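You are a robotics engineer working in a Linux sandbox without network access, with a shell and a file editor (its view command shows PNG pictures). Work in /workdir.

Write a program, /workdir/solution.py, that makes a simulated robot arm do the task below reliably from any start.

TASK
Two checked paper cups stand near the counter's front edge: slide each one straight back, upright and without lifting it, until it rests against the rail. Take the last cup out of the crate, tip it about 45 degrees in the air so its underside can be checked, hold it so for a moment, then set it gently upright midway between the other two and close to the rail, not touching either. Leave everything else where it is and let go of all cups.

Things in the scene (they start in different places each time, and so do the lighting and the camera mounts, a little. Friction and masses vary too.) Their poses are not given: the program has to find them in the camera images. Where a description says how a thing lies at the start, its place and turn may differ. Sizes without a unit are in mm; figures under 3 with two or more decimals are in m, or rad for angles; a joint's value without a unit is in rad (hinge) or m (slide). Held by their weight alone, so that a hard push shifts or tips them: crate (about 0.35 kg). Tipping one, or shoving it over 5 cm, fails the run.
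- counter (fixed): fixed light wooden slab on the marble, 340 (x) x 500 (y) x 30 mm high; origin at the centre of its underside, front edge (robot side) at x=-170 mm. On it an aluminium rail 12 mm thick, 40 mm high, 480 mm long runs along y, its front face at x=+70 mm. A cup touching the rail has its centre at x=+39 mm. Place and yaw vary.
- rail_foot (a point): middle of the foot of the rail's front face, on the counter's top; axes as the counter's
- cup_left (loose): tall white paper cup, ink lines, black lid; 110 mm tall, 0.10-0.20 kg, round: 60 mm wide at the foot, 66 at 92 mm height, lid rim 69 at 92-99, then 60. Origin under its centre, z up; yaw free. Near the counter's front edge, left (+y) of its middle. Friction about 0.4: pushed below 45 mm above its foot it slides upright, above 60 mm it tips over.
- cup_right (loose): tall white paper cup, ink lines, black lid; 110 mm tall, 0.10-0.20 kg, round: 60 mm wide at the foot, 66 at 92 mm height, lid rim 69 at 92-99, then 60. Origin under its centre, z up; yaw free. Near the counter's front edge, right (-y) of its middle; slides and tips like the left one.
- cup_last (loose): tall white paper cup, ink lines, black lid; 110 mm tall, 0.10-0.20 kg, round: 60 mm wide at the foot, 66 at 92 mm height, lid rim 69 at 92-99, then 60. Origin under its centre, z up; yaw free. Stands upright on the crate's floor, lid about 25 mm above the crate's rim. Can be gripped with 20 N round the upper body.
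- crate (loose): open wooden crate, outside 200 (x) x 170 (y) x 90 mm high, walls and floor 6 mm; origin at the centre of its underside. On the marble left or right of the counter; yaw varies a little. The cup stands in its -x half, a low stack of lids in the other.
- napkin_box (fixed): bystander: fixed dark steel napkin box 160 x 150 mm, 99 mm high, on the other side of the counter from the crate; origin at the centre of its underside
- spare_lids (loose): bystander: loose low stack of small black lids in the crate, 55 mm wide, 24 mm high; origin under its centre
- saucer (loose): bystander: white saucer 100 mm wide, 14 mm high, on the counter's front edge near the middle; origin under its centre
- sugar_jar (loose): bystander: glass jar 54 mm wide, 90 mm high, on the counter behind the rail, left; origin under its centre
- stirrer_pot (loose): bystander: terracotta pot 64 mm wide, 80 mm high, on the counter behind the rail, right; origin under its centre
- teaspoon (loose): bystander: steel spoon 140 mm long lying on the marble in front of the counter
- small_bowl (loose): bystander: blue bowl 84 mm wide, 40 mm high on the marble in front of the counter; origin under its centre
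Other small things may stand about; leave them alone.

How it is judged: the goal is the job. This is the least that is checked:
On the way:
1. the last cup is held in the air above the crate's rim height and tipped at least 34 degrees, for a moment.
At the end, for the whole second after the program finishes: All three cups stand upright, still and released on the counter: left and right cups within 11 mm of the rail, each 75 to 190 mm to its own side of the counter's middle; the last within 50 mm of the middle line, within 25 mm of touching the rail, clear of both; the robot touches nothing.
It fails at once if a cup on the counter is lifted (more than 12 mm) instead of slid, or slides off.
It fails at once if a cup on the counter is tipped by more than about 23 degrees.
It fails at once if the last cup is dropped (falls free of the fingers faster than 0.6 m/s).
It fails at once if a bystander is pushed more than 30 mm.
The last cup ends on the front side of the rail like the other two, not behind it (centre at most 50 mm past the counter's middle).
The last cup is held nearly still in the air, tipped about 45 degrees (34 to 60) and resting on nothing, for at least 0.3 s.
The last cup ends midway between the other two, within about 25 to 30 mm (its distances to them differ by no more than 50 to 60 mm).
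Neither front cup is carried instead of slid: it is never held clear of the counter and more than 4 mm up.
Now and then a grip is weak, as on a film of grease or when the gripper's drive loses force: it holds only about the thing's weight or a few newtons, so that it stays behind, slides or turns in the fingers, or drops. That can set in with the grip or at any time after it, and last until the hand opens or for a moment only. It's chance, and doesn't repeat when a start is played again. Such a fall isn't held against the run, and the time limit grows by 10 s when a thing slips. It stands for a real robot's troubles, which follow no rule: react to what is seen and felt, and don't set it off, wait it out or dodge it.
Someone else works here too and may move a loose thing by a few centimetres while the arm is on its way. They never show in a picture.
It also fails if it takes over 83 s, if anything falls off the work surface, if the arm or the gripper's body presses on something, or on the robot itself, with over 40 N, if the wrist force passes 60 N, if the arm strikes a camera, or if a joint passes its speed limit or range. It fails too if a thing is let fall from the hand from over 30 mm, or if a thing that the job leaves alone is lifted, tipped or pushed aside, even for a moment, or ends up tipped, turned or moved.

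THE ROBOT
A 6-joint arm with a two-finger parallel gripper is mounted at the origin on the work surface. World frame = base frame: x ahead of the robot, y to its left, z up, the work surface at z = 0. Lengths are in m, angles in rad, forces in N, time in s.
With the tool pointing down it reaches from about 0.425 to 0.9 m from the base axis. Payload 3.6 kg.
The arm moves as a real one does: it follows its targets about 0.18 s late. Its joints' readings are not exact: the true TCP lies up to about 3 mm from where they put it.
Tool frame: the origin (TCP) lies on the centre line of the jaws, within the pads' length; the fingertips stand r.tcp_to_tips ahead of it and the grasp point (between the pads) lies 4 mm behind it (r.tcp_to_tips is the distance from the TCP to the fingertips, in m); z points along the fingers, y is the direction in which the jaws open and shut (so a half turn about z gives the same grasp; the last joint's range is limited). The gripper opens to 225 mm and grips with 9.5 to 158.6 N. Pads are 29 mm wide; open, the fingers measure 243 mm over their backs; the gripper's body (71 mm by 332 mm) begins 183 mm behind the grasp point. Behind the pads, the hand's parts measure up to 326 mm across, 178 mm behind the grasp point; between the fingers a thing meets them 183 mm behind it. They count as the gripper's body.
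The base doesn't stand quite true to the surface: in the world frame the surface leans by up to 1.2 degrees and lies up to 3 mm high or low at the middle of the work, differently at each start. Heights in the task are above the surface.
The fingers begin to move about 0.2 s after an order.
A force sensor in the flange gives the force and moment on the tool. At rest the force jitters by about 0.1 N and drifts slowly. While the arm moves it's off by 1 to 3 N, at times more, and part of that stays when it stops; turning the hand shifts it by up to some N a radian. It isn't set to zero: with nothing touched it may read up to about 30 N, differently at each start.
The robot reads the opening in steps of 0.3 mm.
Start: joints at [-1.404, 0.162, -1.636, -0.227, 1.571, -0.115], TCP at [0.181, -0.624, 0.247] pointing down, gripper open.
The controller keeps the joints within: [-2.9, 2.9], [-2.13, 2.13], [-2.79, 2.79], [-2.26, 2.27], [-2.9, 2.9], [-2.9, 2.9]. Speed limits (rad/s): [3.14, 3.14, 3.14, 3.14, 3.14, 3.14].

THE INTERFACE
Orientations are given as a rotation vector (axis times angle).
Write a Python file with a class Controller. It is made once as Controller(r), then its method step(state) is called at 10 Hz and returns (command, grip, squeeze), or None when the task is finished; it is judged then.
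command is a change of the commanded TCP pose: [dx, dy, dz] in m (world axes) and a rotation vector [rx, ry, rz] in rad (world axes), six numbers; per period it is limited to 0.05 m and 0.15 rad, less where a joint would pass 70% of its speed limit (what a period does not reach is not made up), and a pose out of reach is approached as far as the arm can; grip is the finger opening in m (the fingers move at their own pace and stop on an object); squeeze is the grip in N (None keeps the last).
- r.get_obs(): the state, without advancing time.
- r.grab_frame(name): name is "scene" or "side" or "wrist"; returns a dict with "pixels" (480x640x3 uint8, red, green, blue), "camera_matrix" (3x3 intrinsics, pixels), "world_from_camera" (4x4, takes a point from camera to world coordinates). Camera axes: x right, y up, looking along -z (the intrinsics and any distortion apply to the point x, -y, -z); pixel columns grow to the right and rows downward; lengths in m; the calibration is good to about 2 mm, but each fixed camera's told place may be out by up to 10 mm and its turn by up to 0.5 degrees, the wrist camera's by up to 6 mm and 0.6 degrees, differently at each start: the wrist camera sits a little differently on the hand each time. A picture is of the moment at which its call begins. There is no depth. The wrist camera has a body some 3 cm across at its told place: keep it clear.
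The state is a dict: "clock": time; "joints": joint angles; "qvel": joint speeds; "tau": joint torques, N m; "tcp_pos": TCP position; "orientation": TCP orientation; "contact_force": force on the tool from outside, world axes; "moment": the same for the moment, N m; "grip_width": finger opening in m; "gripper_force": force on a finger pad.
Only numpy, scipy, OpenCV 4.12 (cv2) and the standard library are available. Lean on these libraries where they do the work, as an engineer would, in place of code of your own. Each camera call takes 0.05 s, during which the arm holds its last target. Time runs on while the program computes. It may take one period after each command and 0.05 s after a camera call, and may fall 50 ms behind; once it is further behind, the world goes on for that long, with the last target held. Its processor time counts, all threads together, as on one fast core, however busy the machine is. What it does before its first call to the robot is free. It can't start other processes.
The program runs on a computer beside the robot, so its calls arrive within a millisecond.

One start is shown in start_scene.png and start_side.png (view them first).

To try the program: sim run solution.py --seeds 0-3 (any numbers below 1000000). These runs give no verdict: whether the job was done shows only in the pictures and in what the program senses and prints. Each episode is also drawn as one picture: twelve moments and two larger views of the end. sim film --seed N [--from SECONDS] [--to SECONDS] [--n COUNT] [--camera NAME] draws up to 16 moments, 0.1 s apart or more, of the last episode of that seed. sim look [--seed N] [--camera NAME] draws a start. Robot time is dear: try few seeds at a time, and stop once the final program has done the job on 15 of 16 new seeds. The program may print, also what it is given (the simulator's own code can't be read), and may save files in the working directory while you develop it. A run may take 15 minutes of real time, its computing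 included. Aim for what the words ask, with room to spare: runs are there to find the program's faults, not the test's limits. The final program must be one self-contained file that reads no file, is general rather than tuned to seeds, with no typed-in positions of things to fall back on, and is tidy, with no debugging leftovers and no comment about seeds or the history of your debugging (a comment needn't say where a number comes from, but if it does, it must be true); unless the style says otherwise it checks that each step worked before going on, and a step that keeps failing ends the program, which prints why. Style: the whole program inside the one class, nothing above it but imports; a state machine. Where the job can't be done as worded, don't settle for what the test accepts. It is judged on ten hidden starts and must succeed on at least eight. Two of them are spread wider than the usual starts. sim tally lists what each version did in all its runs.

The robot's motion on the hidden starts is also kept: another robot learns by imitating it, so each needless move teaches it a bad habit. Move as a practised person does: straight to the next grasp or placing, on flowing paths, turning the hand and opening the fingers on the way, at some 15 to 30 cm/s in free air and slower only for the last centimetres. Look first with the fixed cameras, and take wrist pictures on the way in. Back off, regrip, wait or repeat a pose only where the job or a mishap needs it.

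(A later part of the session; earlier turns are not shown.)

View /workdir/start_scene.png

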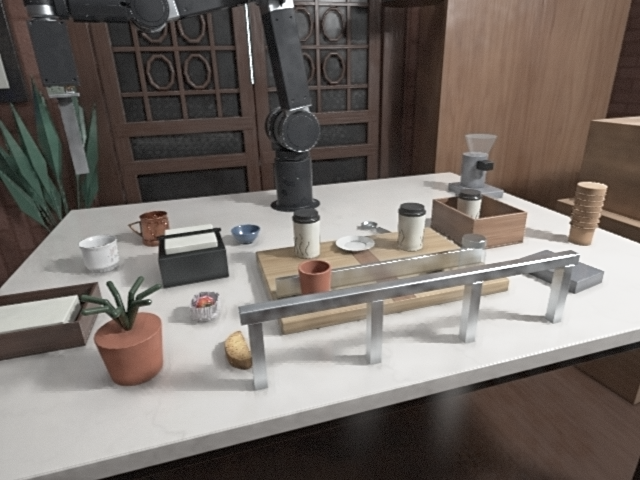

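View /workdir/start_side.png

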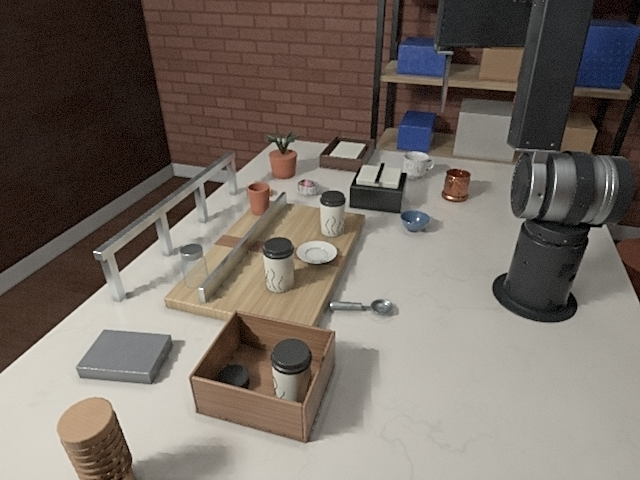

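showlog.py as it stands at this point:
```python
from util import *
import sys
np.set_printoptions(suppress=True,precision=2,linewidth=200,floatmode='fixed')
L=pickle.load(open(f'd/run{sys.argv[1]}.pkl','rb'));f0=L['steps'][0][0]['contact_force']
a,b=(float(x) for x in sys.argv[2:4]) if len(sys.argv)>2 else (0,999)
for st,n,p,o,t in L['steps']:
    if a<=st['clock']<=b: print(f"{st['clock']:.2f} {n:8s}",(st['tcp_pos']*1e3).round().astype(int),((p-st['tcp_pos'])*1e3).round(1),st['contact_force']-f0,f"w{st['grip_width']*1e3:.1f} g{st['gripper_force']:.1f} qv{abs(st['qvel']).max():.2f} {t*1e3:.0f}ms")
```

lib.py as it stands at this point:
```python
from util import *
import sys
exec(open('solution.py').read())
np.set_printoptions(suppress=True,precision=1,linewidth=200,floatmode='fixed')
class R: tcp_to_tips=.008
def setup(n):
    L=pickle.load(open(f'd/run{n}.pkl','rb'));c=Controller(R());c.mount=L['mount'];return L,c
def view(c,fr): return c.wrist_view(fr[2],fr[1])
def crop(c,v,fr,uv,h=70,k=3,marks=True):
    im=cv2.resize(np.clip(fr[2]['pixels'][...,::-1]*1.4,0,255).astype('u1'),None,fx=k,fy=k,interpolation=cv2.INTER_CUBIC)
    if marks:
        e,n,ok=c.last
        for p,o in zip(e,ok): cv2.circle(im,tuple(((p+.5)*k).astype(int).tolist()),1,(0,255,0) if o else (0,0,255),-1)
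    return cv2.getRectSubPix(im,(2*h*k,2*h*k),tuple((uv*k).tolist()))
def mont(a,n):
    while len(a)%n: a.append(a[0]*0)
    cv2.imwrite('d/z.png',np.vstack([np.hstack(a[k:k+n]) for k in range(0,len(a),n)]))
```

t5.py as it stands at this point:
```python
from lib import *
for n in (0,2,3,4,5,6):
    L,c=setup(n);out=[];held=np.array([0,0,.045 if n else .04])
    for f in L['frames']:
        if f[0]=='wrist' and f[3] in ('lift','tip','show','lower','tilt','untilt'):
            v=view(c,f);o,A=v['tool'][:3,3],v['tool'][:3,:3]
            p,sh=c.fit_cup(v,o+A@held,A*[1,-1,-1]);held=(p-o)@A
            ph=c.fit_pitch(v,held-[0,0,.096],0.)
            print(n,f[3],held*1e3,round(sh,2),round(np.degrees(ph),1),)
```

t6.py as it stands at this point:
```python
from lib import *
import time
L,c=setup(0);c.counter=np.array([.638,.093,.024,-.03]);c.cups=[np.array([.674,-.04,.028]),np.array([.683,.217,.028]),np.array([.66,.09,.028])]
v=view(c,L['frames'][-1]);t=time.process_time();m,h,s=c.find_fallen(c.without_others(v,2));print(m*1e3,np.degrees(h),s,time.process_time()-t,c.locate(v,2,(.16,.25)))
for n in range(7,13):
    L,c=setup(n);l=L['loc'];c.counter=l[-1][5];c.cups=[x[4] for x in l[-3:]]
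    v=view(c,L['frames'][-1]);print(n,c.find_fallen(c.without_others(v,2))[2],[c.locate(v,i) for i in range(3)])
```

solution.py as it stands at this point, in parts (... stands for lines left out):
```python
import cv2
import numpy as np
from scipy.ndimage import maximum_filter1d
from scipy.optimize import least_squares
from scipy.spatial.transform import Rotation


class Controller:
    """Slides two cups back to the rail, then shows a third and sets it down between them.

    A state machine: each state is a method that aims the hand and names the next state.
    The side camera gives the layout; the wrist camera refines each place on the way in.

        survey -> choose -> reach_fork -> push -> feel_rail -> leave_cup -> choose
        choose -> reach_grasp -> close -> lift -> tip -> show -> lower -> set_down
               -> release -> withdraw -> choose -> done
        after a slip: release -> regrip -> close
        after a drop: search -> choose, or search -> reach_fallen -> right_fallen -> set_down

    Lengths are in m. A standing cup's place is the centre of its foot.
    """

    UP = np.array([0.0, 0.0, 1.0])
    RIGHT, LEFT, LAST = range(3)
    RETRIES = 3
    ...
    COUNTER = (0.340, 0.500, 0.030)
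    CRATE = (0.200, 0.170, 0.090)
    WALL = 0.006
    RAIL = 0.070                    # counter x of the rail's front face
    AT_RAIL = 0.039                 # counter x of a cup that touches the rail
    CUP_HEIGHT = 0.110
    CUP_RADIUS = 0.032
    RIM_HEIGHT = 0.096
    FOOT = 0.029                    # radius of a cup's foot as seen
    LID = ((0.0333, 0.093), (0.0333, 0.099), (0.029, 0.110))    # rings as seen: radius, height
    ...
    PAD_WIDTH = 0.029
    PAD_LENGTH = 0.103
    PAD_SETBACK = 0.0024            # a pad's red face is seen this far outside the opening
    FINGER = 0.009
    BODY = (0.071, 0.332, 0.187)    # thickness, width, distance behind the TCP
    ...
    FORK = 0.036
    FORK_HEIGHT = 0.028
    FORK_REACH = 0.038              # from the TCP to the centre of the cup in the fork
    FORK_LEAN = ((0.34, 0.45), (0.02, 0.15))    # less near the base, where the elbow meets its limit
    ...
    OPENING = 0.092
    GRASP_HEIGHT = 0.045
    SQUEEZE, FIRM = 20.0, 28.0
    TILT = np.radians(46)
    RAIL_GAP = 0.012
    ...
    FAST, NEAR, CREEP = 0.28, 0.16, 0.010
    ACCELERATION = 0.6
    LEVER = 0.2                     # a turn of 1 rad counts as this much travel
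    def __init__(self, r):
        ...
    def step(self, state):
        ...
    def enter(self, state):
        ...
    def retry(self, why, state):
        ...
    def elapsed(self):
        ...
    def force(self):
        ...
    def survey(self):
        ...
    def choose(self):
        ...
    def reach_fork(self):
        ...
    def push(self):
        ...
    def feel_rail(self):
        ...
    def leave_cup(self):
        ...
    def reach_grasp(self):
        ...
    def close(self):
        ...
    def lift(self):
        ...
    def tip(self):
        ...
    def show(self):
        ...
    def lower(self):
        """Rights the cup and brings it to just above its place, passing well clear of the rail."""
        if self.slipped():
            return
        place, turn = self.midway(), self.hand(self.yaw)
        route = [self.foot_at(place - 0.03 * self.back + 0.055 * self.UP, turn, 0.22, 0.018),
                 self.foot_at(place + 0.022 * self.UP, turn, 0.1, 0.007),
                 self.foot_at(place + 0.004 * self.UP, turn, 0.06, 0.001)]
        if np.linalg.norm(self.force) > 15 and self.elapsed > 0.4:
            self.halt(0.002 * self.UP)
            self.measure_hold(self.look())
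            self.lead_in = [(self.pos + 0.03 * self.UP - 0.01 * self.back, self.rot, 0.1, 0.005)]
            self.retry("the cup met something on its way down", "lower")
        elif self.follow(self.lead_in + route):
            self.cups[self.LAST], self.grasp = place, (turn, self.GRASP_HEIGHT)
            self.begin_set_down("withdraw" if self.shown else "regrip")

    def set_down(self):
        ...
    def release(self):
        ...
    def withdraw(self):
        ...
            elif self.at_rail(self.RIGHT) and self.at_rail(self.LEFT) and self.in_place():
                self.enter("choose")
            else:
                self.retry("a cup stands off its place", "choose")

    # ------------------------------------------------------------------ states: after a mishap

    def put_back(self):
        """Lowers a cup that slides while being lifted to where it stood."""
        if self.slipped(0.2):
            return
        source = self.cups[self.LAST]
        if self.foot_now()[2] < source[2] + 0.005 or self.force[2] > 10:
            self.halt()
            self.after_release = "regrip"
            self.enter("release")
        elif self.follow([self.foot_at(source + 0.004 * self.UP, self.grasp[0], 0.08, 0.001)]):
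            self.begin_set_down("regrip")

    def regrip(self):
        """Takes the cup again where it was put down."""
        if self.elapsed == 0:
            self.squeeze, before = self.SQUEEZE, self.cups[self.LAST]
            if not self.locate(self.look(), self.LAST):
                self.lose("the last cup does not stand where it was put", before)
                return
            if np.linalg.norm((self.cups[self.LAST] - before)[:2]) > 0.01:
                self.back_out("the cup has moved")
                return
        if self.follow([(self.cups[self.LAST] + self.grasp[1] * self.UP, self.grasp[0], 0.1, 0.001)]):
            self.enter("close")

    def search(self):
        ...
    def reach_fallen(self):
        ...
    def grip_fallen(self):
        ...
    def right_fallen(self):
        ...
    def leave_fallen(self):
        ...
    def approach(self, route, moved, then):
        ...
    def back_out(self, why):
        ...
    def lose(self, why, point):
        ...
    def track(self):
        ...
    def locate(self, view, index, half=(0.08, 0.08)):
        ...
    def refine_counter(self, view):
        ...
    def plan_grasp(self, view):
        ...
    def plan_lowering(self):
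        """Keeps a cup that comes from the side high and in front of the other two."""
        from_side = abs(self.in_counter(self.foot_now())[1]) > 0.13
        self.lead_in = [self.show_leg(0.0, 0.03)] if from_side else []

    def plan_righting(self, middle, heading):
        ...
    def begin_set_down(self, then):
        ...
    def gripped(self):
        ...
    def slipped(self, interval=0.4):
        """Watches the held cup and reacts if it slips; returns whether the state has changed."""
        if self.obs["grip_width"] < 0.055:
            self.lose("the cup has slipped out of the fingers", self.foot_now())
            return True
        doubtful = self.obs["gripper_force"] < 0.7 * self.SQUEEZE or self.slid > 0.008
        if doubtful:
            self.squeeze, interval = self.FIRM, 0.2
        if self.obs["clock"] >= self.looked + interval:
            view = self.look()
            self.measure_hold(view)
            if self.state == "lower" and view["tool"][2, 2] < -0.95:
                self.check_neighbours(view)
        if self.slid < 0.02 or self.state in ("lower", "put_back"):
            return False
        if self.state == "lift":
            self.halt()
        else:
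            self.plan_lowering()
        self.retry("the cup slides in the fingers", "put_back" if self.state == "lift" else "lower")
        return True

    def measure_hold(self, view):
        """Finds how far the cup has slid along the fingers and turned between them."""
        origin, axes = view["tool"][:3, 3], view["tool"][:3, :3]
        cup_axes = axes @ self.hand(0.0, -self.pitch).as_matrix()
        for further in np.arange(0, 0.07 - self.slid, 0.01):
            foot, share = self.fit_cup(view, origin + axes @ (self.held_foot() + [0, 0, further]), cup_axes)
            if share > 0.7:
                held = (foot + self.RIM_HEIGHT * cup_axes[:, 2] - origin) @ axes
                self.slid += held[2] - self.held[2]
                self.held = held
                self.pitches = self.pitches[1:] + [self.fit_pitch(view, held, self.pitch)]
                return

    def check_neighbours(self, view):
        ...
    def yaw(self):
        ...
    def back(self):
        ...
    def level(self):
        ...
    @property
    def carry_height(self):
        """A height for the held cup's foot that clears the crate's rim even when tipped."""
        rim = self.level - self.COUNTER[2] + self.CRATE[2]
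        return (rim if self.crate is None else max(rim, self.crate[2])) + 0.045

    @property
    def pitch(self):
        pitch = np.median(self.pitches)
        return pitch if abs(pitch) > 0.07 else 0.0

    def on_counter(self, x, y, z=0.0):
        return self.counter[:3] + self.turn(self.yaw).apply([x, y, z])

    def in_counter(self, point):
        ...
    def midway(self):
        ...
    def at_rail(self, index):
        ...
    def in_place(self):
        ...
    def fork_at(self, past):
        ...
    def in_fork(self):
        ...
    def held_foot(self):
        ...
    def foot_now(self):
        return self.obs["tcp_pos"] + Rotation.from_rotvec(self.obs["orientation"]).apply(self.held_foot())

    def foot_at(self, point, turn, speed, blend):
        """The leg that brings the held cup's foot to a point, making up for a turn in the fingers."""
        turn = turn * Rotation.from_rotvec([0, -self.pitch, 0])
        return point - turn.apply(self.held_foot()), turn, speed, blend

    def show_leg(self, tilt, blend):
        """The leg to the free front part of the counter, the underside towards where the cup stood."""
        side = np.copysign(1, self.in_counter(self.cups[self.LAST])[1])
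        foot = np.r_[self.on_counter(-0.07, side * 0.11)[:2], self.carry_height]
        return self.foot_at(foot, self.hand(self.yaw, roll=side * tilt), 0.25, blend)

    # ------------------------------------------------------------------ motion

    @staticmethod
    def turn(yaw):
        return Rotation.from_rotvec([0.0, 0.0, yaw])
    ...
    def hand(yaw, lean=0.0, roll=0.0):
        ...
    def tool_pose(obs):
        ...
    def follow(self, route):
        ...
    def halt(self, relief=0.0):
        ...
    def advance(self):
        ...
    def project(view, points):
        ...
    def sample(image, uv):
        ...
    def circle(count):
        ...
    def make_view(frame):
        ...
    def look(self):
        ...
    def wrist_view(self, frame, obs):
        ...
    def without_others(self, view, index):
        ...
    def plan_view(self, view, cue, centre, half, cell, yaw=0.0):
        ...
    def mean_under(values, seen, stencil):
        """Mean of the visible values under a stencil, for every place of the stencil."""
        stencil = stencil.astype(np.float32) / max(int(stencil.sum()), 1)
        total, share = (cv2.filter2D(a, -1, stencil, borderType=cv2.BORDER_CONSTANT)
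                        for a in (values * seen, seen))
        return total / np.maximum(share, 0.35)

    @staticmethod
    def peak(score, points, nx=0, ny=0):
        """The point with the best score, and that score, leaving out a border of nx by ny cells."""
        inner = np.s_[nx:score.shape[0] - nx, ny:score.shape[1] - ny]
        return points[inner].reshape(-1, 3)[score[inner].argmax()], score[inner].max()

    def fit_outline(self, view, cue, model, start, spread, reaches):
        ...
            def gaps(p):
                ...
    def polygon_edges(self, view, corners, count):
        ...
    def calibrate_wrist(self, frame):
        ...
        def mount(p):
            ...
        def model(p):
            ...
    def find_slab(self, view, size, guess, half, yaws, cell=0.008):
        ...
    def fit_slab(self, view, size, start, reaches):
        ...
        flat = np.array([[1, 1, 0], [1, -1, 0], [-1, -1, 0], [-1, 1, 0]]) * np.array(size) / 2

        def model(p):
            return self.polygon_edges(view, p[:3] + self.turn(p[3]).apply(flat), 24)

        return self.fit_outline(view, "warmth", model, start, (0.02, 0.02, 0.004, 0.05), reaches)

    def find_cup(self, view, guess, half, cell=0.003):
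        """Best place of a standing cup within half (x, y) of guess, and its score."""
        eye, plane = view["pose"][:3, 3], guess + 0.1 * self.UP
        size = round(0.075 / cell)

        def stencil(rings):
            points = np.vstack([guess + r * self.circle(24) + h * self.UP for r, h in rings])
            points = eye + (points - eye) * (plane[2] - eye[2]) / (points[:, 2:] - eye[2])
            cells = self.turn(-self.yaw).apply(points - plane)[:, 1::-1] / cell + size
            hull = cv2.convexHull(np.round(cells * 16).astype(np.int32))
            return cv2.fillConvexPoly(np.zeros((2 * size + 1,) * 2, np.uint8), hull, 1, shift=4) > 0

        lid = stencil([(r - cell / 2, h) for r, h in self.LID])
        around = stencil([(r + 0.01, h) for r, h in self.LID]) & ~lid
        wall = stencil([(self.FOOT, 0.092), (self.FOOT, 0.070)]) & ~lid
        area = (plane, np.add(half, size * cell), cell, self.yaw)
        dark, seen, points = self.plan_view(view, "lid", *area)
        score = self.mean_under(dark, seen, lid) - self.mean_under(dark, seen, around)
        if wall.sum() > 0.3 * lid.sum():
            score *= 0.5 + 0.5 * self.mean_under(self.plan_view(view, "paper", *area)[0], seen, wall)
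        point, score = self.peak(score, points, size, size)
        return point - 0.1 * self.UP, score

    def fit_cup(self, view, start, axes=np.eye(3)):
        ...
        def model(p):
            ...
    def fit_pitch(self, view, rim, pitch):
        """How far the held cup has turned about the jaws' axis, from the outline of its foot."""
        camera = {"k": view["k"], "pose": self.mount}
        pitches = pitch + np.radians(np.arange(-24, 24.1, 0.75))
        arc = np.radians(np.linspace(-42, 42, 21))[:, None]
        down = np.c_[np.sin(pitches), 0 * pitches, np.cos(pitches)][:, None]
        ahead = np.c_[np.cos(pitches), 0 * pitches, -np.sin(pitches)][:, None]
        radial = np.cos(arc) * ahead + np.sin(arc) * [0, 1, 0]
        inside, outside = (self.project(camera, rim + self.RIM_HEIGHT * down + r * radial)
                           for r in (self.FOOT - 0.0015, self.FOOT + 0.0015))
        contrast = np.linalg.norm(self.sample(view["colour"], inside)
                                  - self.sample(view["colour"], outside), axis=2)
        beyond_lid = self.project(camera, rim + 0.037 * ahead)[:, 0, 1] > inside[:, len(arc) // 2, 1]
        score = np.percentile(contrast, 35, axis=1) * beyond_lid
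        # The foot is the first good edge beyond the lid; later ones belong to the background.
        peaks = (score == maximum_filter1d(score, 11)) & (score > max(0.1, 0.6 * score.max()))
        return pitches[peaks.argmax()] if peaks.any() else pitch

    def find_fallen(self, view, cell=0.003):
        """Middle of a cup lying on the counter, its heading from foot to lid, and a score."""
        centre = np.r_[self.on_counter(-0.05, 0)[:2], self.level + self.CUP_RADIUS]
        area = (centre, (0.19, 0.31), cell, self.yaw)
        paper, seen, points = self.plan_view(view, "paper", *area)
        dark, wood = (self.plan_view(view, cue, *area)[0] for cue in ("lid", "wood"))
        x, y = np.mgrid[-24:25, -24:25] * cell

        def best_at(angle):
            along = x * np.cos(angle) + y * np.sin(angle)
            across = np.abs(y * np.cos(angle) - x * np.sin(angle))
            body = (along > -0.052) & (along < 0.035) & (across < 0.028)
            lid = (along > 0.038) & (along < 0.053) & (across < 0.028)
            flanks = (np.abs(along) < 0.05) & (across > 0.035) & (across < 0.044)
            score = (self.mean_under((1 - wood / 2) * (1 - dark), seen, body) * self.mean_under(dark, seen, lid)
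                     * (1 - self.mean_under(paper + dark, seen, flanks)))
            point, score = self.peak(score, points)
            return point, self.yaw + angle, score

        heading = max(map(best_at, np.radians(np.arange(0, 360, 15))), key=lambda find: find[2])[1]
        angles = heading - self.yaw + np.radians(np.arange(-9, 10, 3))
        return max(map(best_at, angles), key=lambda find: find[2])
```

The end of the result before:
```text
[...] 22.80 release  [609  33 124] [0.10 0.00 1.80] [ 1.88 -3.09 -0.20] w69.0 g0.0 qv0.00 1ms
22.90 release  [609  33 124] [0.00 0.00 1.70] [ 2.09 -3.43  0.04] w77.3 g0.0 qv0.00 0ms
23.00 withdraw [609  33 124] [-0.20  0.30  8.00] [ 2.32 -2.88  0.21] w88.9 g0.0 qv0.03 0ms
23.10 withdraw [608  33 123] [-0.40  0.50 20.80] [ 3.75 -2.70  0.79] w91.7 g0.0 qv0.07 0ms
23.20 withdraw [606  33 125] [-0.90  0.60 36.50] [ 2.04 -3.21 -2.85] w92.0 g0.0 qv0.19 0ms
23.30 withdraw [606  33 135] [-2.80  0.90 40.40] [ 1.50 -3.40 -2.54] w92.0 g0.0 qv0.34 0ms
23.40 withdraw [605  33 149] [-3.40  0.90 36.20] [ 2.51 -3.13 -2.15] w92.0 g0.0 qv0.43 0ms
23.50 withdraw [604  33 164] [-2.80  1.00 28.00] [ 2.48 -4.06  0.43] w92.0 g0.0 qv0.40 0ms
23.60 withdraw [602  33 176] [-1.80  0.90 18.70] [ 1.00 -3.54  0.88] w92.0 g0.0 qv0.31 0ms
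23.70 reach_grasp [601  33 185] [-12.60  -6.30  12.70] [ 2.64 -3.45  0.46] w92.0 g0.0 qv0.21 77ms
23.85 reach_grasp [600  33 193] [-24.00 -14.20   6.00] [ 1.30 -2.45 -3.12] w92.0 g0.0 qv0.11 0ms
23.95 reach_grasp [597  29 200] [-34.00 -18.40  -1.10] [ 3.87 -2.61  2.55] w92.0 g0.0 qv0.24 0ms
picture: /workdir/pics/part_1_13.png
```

```bash
cd /workdir; python3 showlog.py 13 16.3 17; python3 - <<'E'
s=open('solution.py').read()
a=s.index("        # The foot is the first good edge");b=s.index("    def find_fallen")
s=s[:a]+'''        # Edges that lie beyond a stretch of wood belong to the background.
        warmth = np.median(self.sample(view["warmth"], inside), axis=1)
        score *= np.cumsum(beyond_lid & (warmth > warmth[beyond_lid.argmax() + 2] + 0.1)) < 2
        return pitches[score.argmax()] if score.max() > 0.1 else pitch

'''+s[b:]
s=s.replace("beyond_lid.argmax() + 2]","beyond_lid.argmax()]").replace("from scipy.ndimage import maximum_filter1d\n","")
open('solution.py','w').write(s)
E
cat > t5.py <<'E'
from lib import *
for n in range(2,16):
    L,c=setup(n);out=[];held=np.array([0,0,.047])
    for f in L['frames']:
        if f[0]=='wrist' and f[3] in ('lift','tip','show','lower'):
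            v=view(c,f);o,A=v['tool'][:3,3],v['tool'][:3,:3]
            p,sh=c.fit_cup(v,o+A@held,A*[1,-1,-1])
            if sh<.7: continue
            held=(p-o)@A
            out.append(round(np.degrees(c.fit_pitch(v,held-[0,0,.096],0.))))
    print(n,*out)
E
python3 t5.py
```

```text
16.33 lift     [459 430  67] [ 3.40  2.90 60.30] [ 1.90 -1.19 -2.96] w66.8 g20.0 qv0.44 1ms
16.43 lift     [459 431  85] [ 3.20  2.70 66.60] [ 1.89 -2.20 -2.79] w66.8 g20.0 qv0.62 47ms
16.58 lift     [460 431 114] [ 2.10  1.90 49.80] [ 1.38  0.24 -1.08] w66.8 g11.3 qv0.51 1ms
16.68 lift     [460 431 131] [ 3.20  2.20 46.10] [ 3.06 -2.24 -0.85] w66.5 g28.0 qv0.52 42ms
16.83 tip      [460 432 152] [ 4.70 -3.00 32.20] [ 0.95 -0.68 -0.22] w66.5 g28.0 qv0.33 0ms
16.93 tip      [460 431 162] [  8.20 -12.40  26.40] [ 2.16 -1.09 -1.88] w66.5 g28.0 qv0.28 0ms
2 1 1 0 0 1 0 1 0 0 0 0 1 1
3 -3 -3 0 -4 -4 0 -4 0 -3 -1 0 0 0 0 0 0 0 -1 -1 0 -1 1 1
4 -3 -3 -1 -1 -1 0 0 -2 0 0 0 0 0 -1 -1 -1 -1 -1 -1 -2 0 0
5 -1 -1 0 0 0 0 0 0 0 0 0 0 0 0 0
6 0 -1 0 -1 -1 0 0 0 0 0 0 -1 0 -1
7 -2 -2 -1 -2 -1 -1 -1 -1 -1 -1 -1 -1 -1 -1
8 1 2 1 0 0 2 2 2 2 2 2 1 2 2 2
9 -5 -5 -1 -2 -1 -2 -1 -3 -3 -3 -1 -3 -1 -2 0
10 -1 -1 -2 -1 0 1 0 0 0 0 0 0 0 1
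11 -1 0 0 0 0 1 0 0 0 0 0 0 0 1
12 -2 -2 -1 -2 -1 0 -1 -1 -1 -1 -1 -1 -1 -1
13 1 1 1 1 1 3 3 3 3 3 3 3 3 3 3 3 3 3 3 3
14 -3 -4 -1 -1 -1 0 0 0 -1 1 0 1 -3 0 1 0 -1 -1 -2 -1
15 1 0 1 1 1 1 3 7 7 7 7 7 7 7 7 7 7 7 7 7 7 7
```

```bash
cd /workdir; python3 - <<'E'
m=open('solution.py').read()
def rep(a,b):
    global m
    assert a in m,a
    m=m.replace(a,b)
a=m.index("    def put_back");b=m.index("    def regrip")
m=m[:a]+'''    def put_down(self):
        """Sets a slipping cup upright on the nearest free place, to take it again."""
        if self.slipped(0.2):
            return
        spot, turn = self.cups[self.LAST], self.grasp[0]
        if self.landed(spot[2]):
            self.let_go("regrip")
        elif self.follow(self.lead_in + [self.foot_at(spot + 0.004 * self.UP, turn, 0.09, 0.001)]):
            self.begin_set_down("regrip")

'''+m[b:]
a=m.index('        if self.slid < 0.02 or self.state in');b=m.index("    def measure_hold")
m=m[:a]+'''        holding = self.slid < 0.018 and self.obs["gripper_force"] > 0.2 * self.SQUEEZE
        if holding or self.state in ("lower", "put_down"):
            return False
        if self.state == "lift":
            self.halt()
            self.lead_in = []
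        else:
            self.plan_lowering()
            spot = np.r_[self.show_place()[:2], self.level]
            self.cups[self.LAST], self.grasp = spot, (self.hand(self.yaw), self.GRASP_HEIGHT)
            self.lead_in.append(self.foot_at(spot + 0.025 * self.UP, self.grasp[0], self.FAST, 0.012))
        self.retry("the cup is slipping in the fingers", "put_down")
        return True

    def landed(self, height):
        """Whether the held cup has slid down, upright, on to a surface at the given height."""
        upright = self.tool_pose(self.obs)[2, 2] < -0.96
        return upright and self.slid > 0.01 and self.foot_now()[2] < height + 0.004

    def let_go(self, then):
        self.halt()
        self.cups[self.LAST] = np.r_[self.foot_now()[:2], self.cups[self.LAST][2]]
        self.after_release = then
        self.enter("release")

'''+m[b:]
rep('''        if np.linalg.norm(self.force) > 15 and self.elapsed > 0.4:
''','''        if self.landed(place[2]):
            self.cups[self.LAST], self.grasp = place, (turn, self.GRASP_HEIGHT)
            self.let_go("withdraw")
        elif np.linalg.norm(self.force) > 15 and self.elapsed > 0.4:
''')
rep('''self.begin_set_down("withdraw" if self.shown else "regrip")''','''self.begin_set_down("withdraw")''')
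rep('''    def show_leg(self, tilt, blend):
        """The leg to the free front part of the counter, the underside towards where the cup stood."""
        side = np.copysign(1, self.in_counter(self.cups[self.LAST])[1])
        foot = np.r_[self.on_counter(-0.07, side * 0.11)[:2], self.carry_height]
        return self.foot_at(foot, self.hand(self.yaw, roll=side * tilt), 0.25, blend)
''','''    def show_place(self):
        """Where the cup's foot is shown: above the part of the counter that a front cup has left."""
        return np.r_[self.on_counter(-0.06, self.side * 0.12)[:2], self.carry_height]

    def show_leg(self, tilt, blend):
        return self.foot_at(self.show_place(), self.hand(self.yaw, roll=self.side * tilt), 0.25, blend)
''')
rep('''    @property
    def pitch(self):''','''    @property
    def side(self):
        """The side of the counter on which the last cup stood: 1 for left, -1 for right."""
        return np.copysign(1, self.in_counter(self.cups[self.LAST])[1])

    @property
    def pitch(self):''')
rep("[1]) > 0.13\n        self.lead_in","[1]) > 0.2\n        self.lead_in")
rep("after a slip: release -> regrip -> close","after a slip: put_down -> set_down -> release -> regrip -> close")
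rep('''        after a drop: search -> choose, or search -> reach_fallen -> right_fallen -> set_down
''','''        after a drop: search -> choose, or for a cup on its side: search -> reach_fallen
               -> grip_fallen -> right_fallen -> set_down -> release -> leave_fallen -> search
''')
open('solution.py','w').write(m)
E
f(){ (cat solution.py wrap.txt fault.txt; echo "FAULT=$2") > dev$1.py; sim run dev$1.py --seeds $1 | grep -v '^1 run'; }
sed -i 's/            else: return out\[0\], width, out\[2\]/            else: return out[0], width, out[2]/' fault.txt
f 15 "('show',.2,.069,9)"; f 16 "('show',.2,.079,.5)"
```

```text
seed 15: ran (29.35 s, 0.05 s of it while the program computed)
  peaks (forces smoothed over 0.04 s; joint_speed as a share of its limit): {'wrist_N': 17.83, 'joint_speed': 0.37}
  printed:
    fault at 16.95
    17.3 s: the cup is slipping in the fingers
    18.7 s: the cup has moved
    28.0 s: all three cups stand at the rail
    log 16
seed 15 drawn, picture: /workdir/pics/film_41_15.png
seed 16: ran (30.62 s, 1.42 s of it while the program computed)
  peaks (forces smoothed over 0.04 s; joint_speed as a share of its limit): {'wrist_N': 18.05, 'joint_speed': 0.35}
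  printed:
    fault at 17.7583
    18.1 s: the cup is slipping in the fingers
    18.9 s: the cup has slipped out of the fingers
    22.6 s: the last cup is neither standing nearby nor lying on the counter
    25.9 s: the last cup is neither standing nearby nor lying on the counter
    27.8 s: the last cup is neither standing nearby nor lying on the counter
    29.0 s: the last cup is neither standing nearby nor lying on the counter; giving up
    log 17
seed 16 drawn, picture: /workdir/pics/film_42_16.png
```

```bash
cd /workdir; sim film --seed 16 --from 17.6 --to 22 --n 12 --camera side;  sim film --seed 15 --from 17 --to 20 --n 12 --camera side
```

View /workdir/pics/film_42_16.png

```text
picture: /workdir/pics/part_2_16.png
picture: /workdir/pics/part_3_15.png
```

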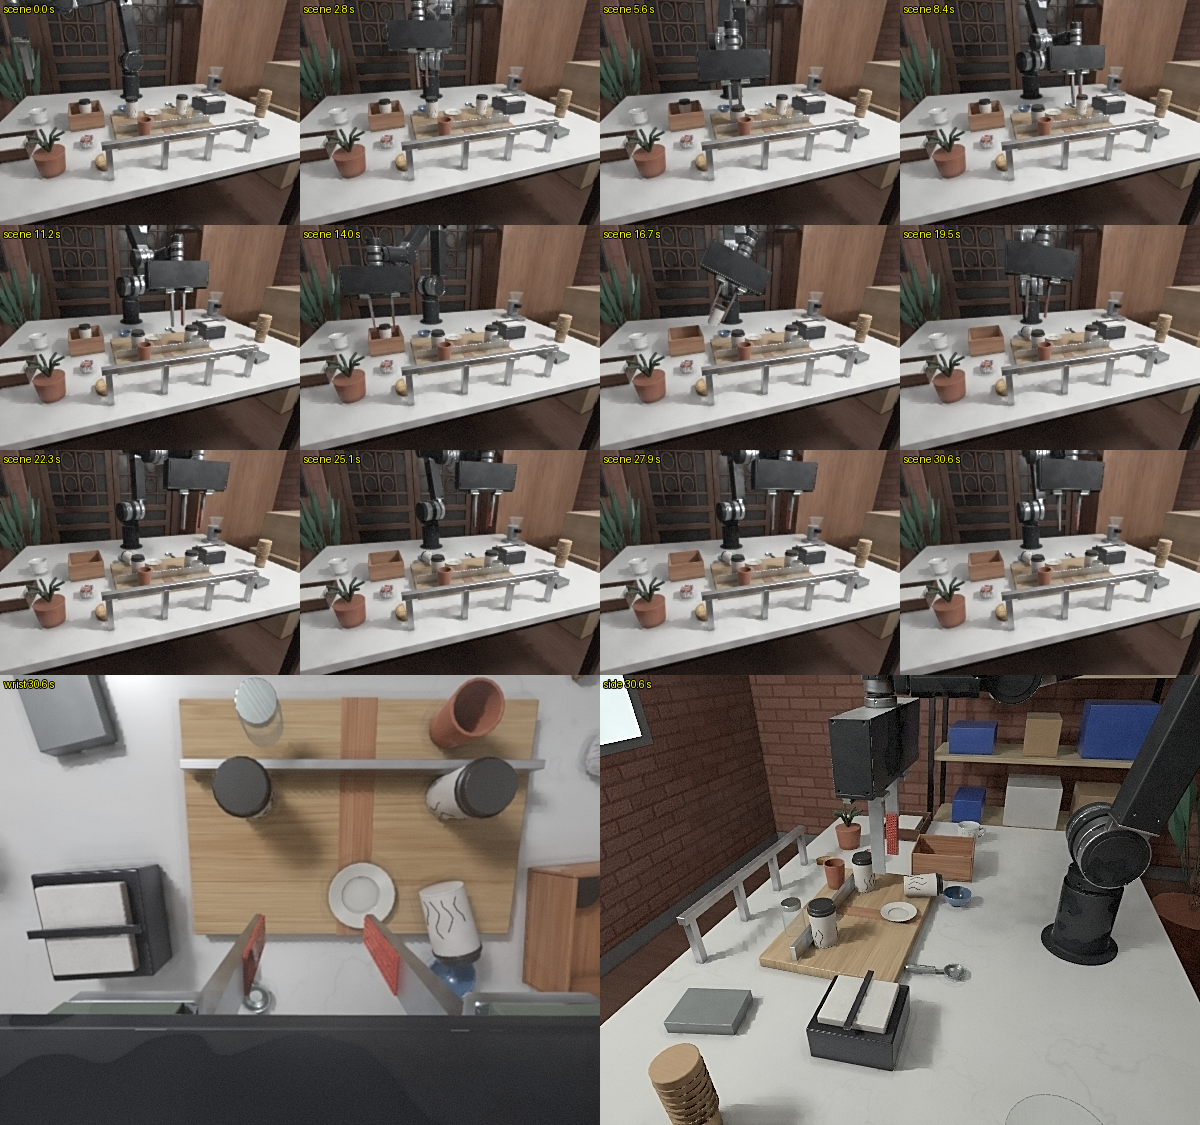

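```bash
cd /workdir; python3 - <<'E'
m=open('solution.py').read()
def rep(a,b):
    global m
    assert a in m,a
    m=m.replace(a,b)
rep("self.on_counter(-0.05, 0)[:2], self.level + self.CUP_RADIUS]\n        area = (centre, (0.19, 0.31)","self.on_counter(-0.07, 0)[:2], self.level + self.CUP_RADIUS]\n        size = round(0.07 / cell)\n        area = (centre, np.add((0.11, 0.24), size * cell)")
rep("np.mgrid[-24:25, -24:25]","np.mgrid[-size:size + 1, -size:size + 1]")
rep("self.peak(score, points)\n","self.peak(score, points, size, size)\n")
rep("def peak(score, points, nx=0, ny=0)","def peak(score, points, nx, ny)")
a=m.index("        paper, seen, points = self.plan_view(view, \"paper\", *area)\n        dark, wood");b=m.index("        x, y = np.mgrid")
m=m[:a]+'''        wood, seen, points = self.plan_view(view, "wood", *area)
        dark = self.plan_view(view, "lid", *area)[0]
'''+m[b:]
a=m.index("            score = (self.mean_under((1 - wood / 2)");b=m.index("            point, score = self.peak(score, points, size, size)\n            return point, self.yaw")
m=m[:a]+'''            score = (self.mean_under((1 - 0.7 * wood) * (1 - dark), seen, body)
                     * self.mean_under(dark, seen, lid) * (1 + self.mean_under(wood, seen, flanks)) / 2)
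'''+m[b:]
rep("cell=0.003):\n        \"\"\"Middle","cell=0.004):\n        \"\"\"Middle")
open('solution.py','w').write(m)
E
cat > t6.py <<'E'
from lib import *
import time
a=[]
def go(c,f):
    v=view(c,f);t=time.process_time();m,h,s=c.find_fallen(c.without_others(v,2));print(m*1e3,round(np.degrees(h)),s,time.process_time()-t)
    im=np.ascontiguousarray(f[2]['pixels'][...,::-1]);d=np.array([np.cos(h),np.sin(h),0])*.055
    p=c.project(v,np.array([m-d,m+d])).astype(int);cv2.arrowedLine(im,tuple(p[0].tolist()),tuple(p[1].tolist()),(0,255,0),2);a.append(im)
L,c=setup(0);c.counter=np.array([.638,.093,.024,-.03]);c.cups=[np.array([.674,-.04,.028]),np.array([.683,.217,.028]),np.array([.66,.09,.028])]
go(c,L['frames'][-1])
L,c=setup(17);l=L['loc'];c.counter=l[-1][5];c.cups=[[x[4] for x in l if x[2]==i][-1] for i in range(3)]
for f in [f for f in L['frames'] if f[3]=='search'][:5]: go(c,f)
for n in range(7,13):
    L,c=setup(n);l=L['loc'];c.counter=l[-1][5];c.cups=[x[4] for x in l[-3:]]
    go(c,L['frames'][-1])
mont(a[:9],3)
E
python3 t6.py
```

View /workdir/d/z.png

View /workdir/pics/part_3_15.png

```text
[623.8  85.4  60.0] 181 0.75394243 0.28757789899999997
[ 417.7 -102.2   64.3] 200 0.66955894 0.2794771779999998
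[ 413.5 -114.2   64.3] 200 0.6353268 0.2771127000000002
[ 413.6 -106.2   64.3] 197 0.66577554 0.2759288620000002
[434.0 -74.4  64.3] 164 0.48326588 0.273430276
[ 413.6 -106.2   64.3] 200 0.6622801 0.31020704599999993
[510.8 -69.5  60.7] 345 0.5901466 0.28237449299999984
[563.5  88.9  60.6] 0 0.5793749 0.25474808100000024
[584.1  82.6  61.3] -2 0.5529155 0.2716181740000003
[560.2  30.4  60.4] -5 0.6142738 0.2691388769999996
[582.9 -44.0  58.6] -2 0.5438002 0.27020246599999975
[523.9  26.3  61.6] 3 0.6335341 0.3220800370000001
```

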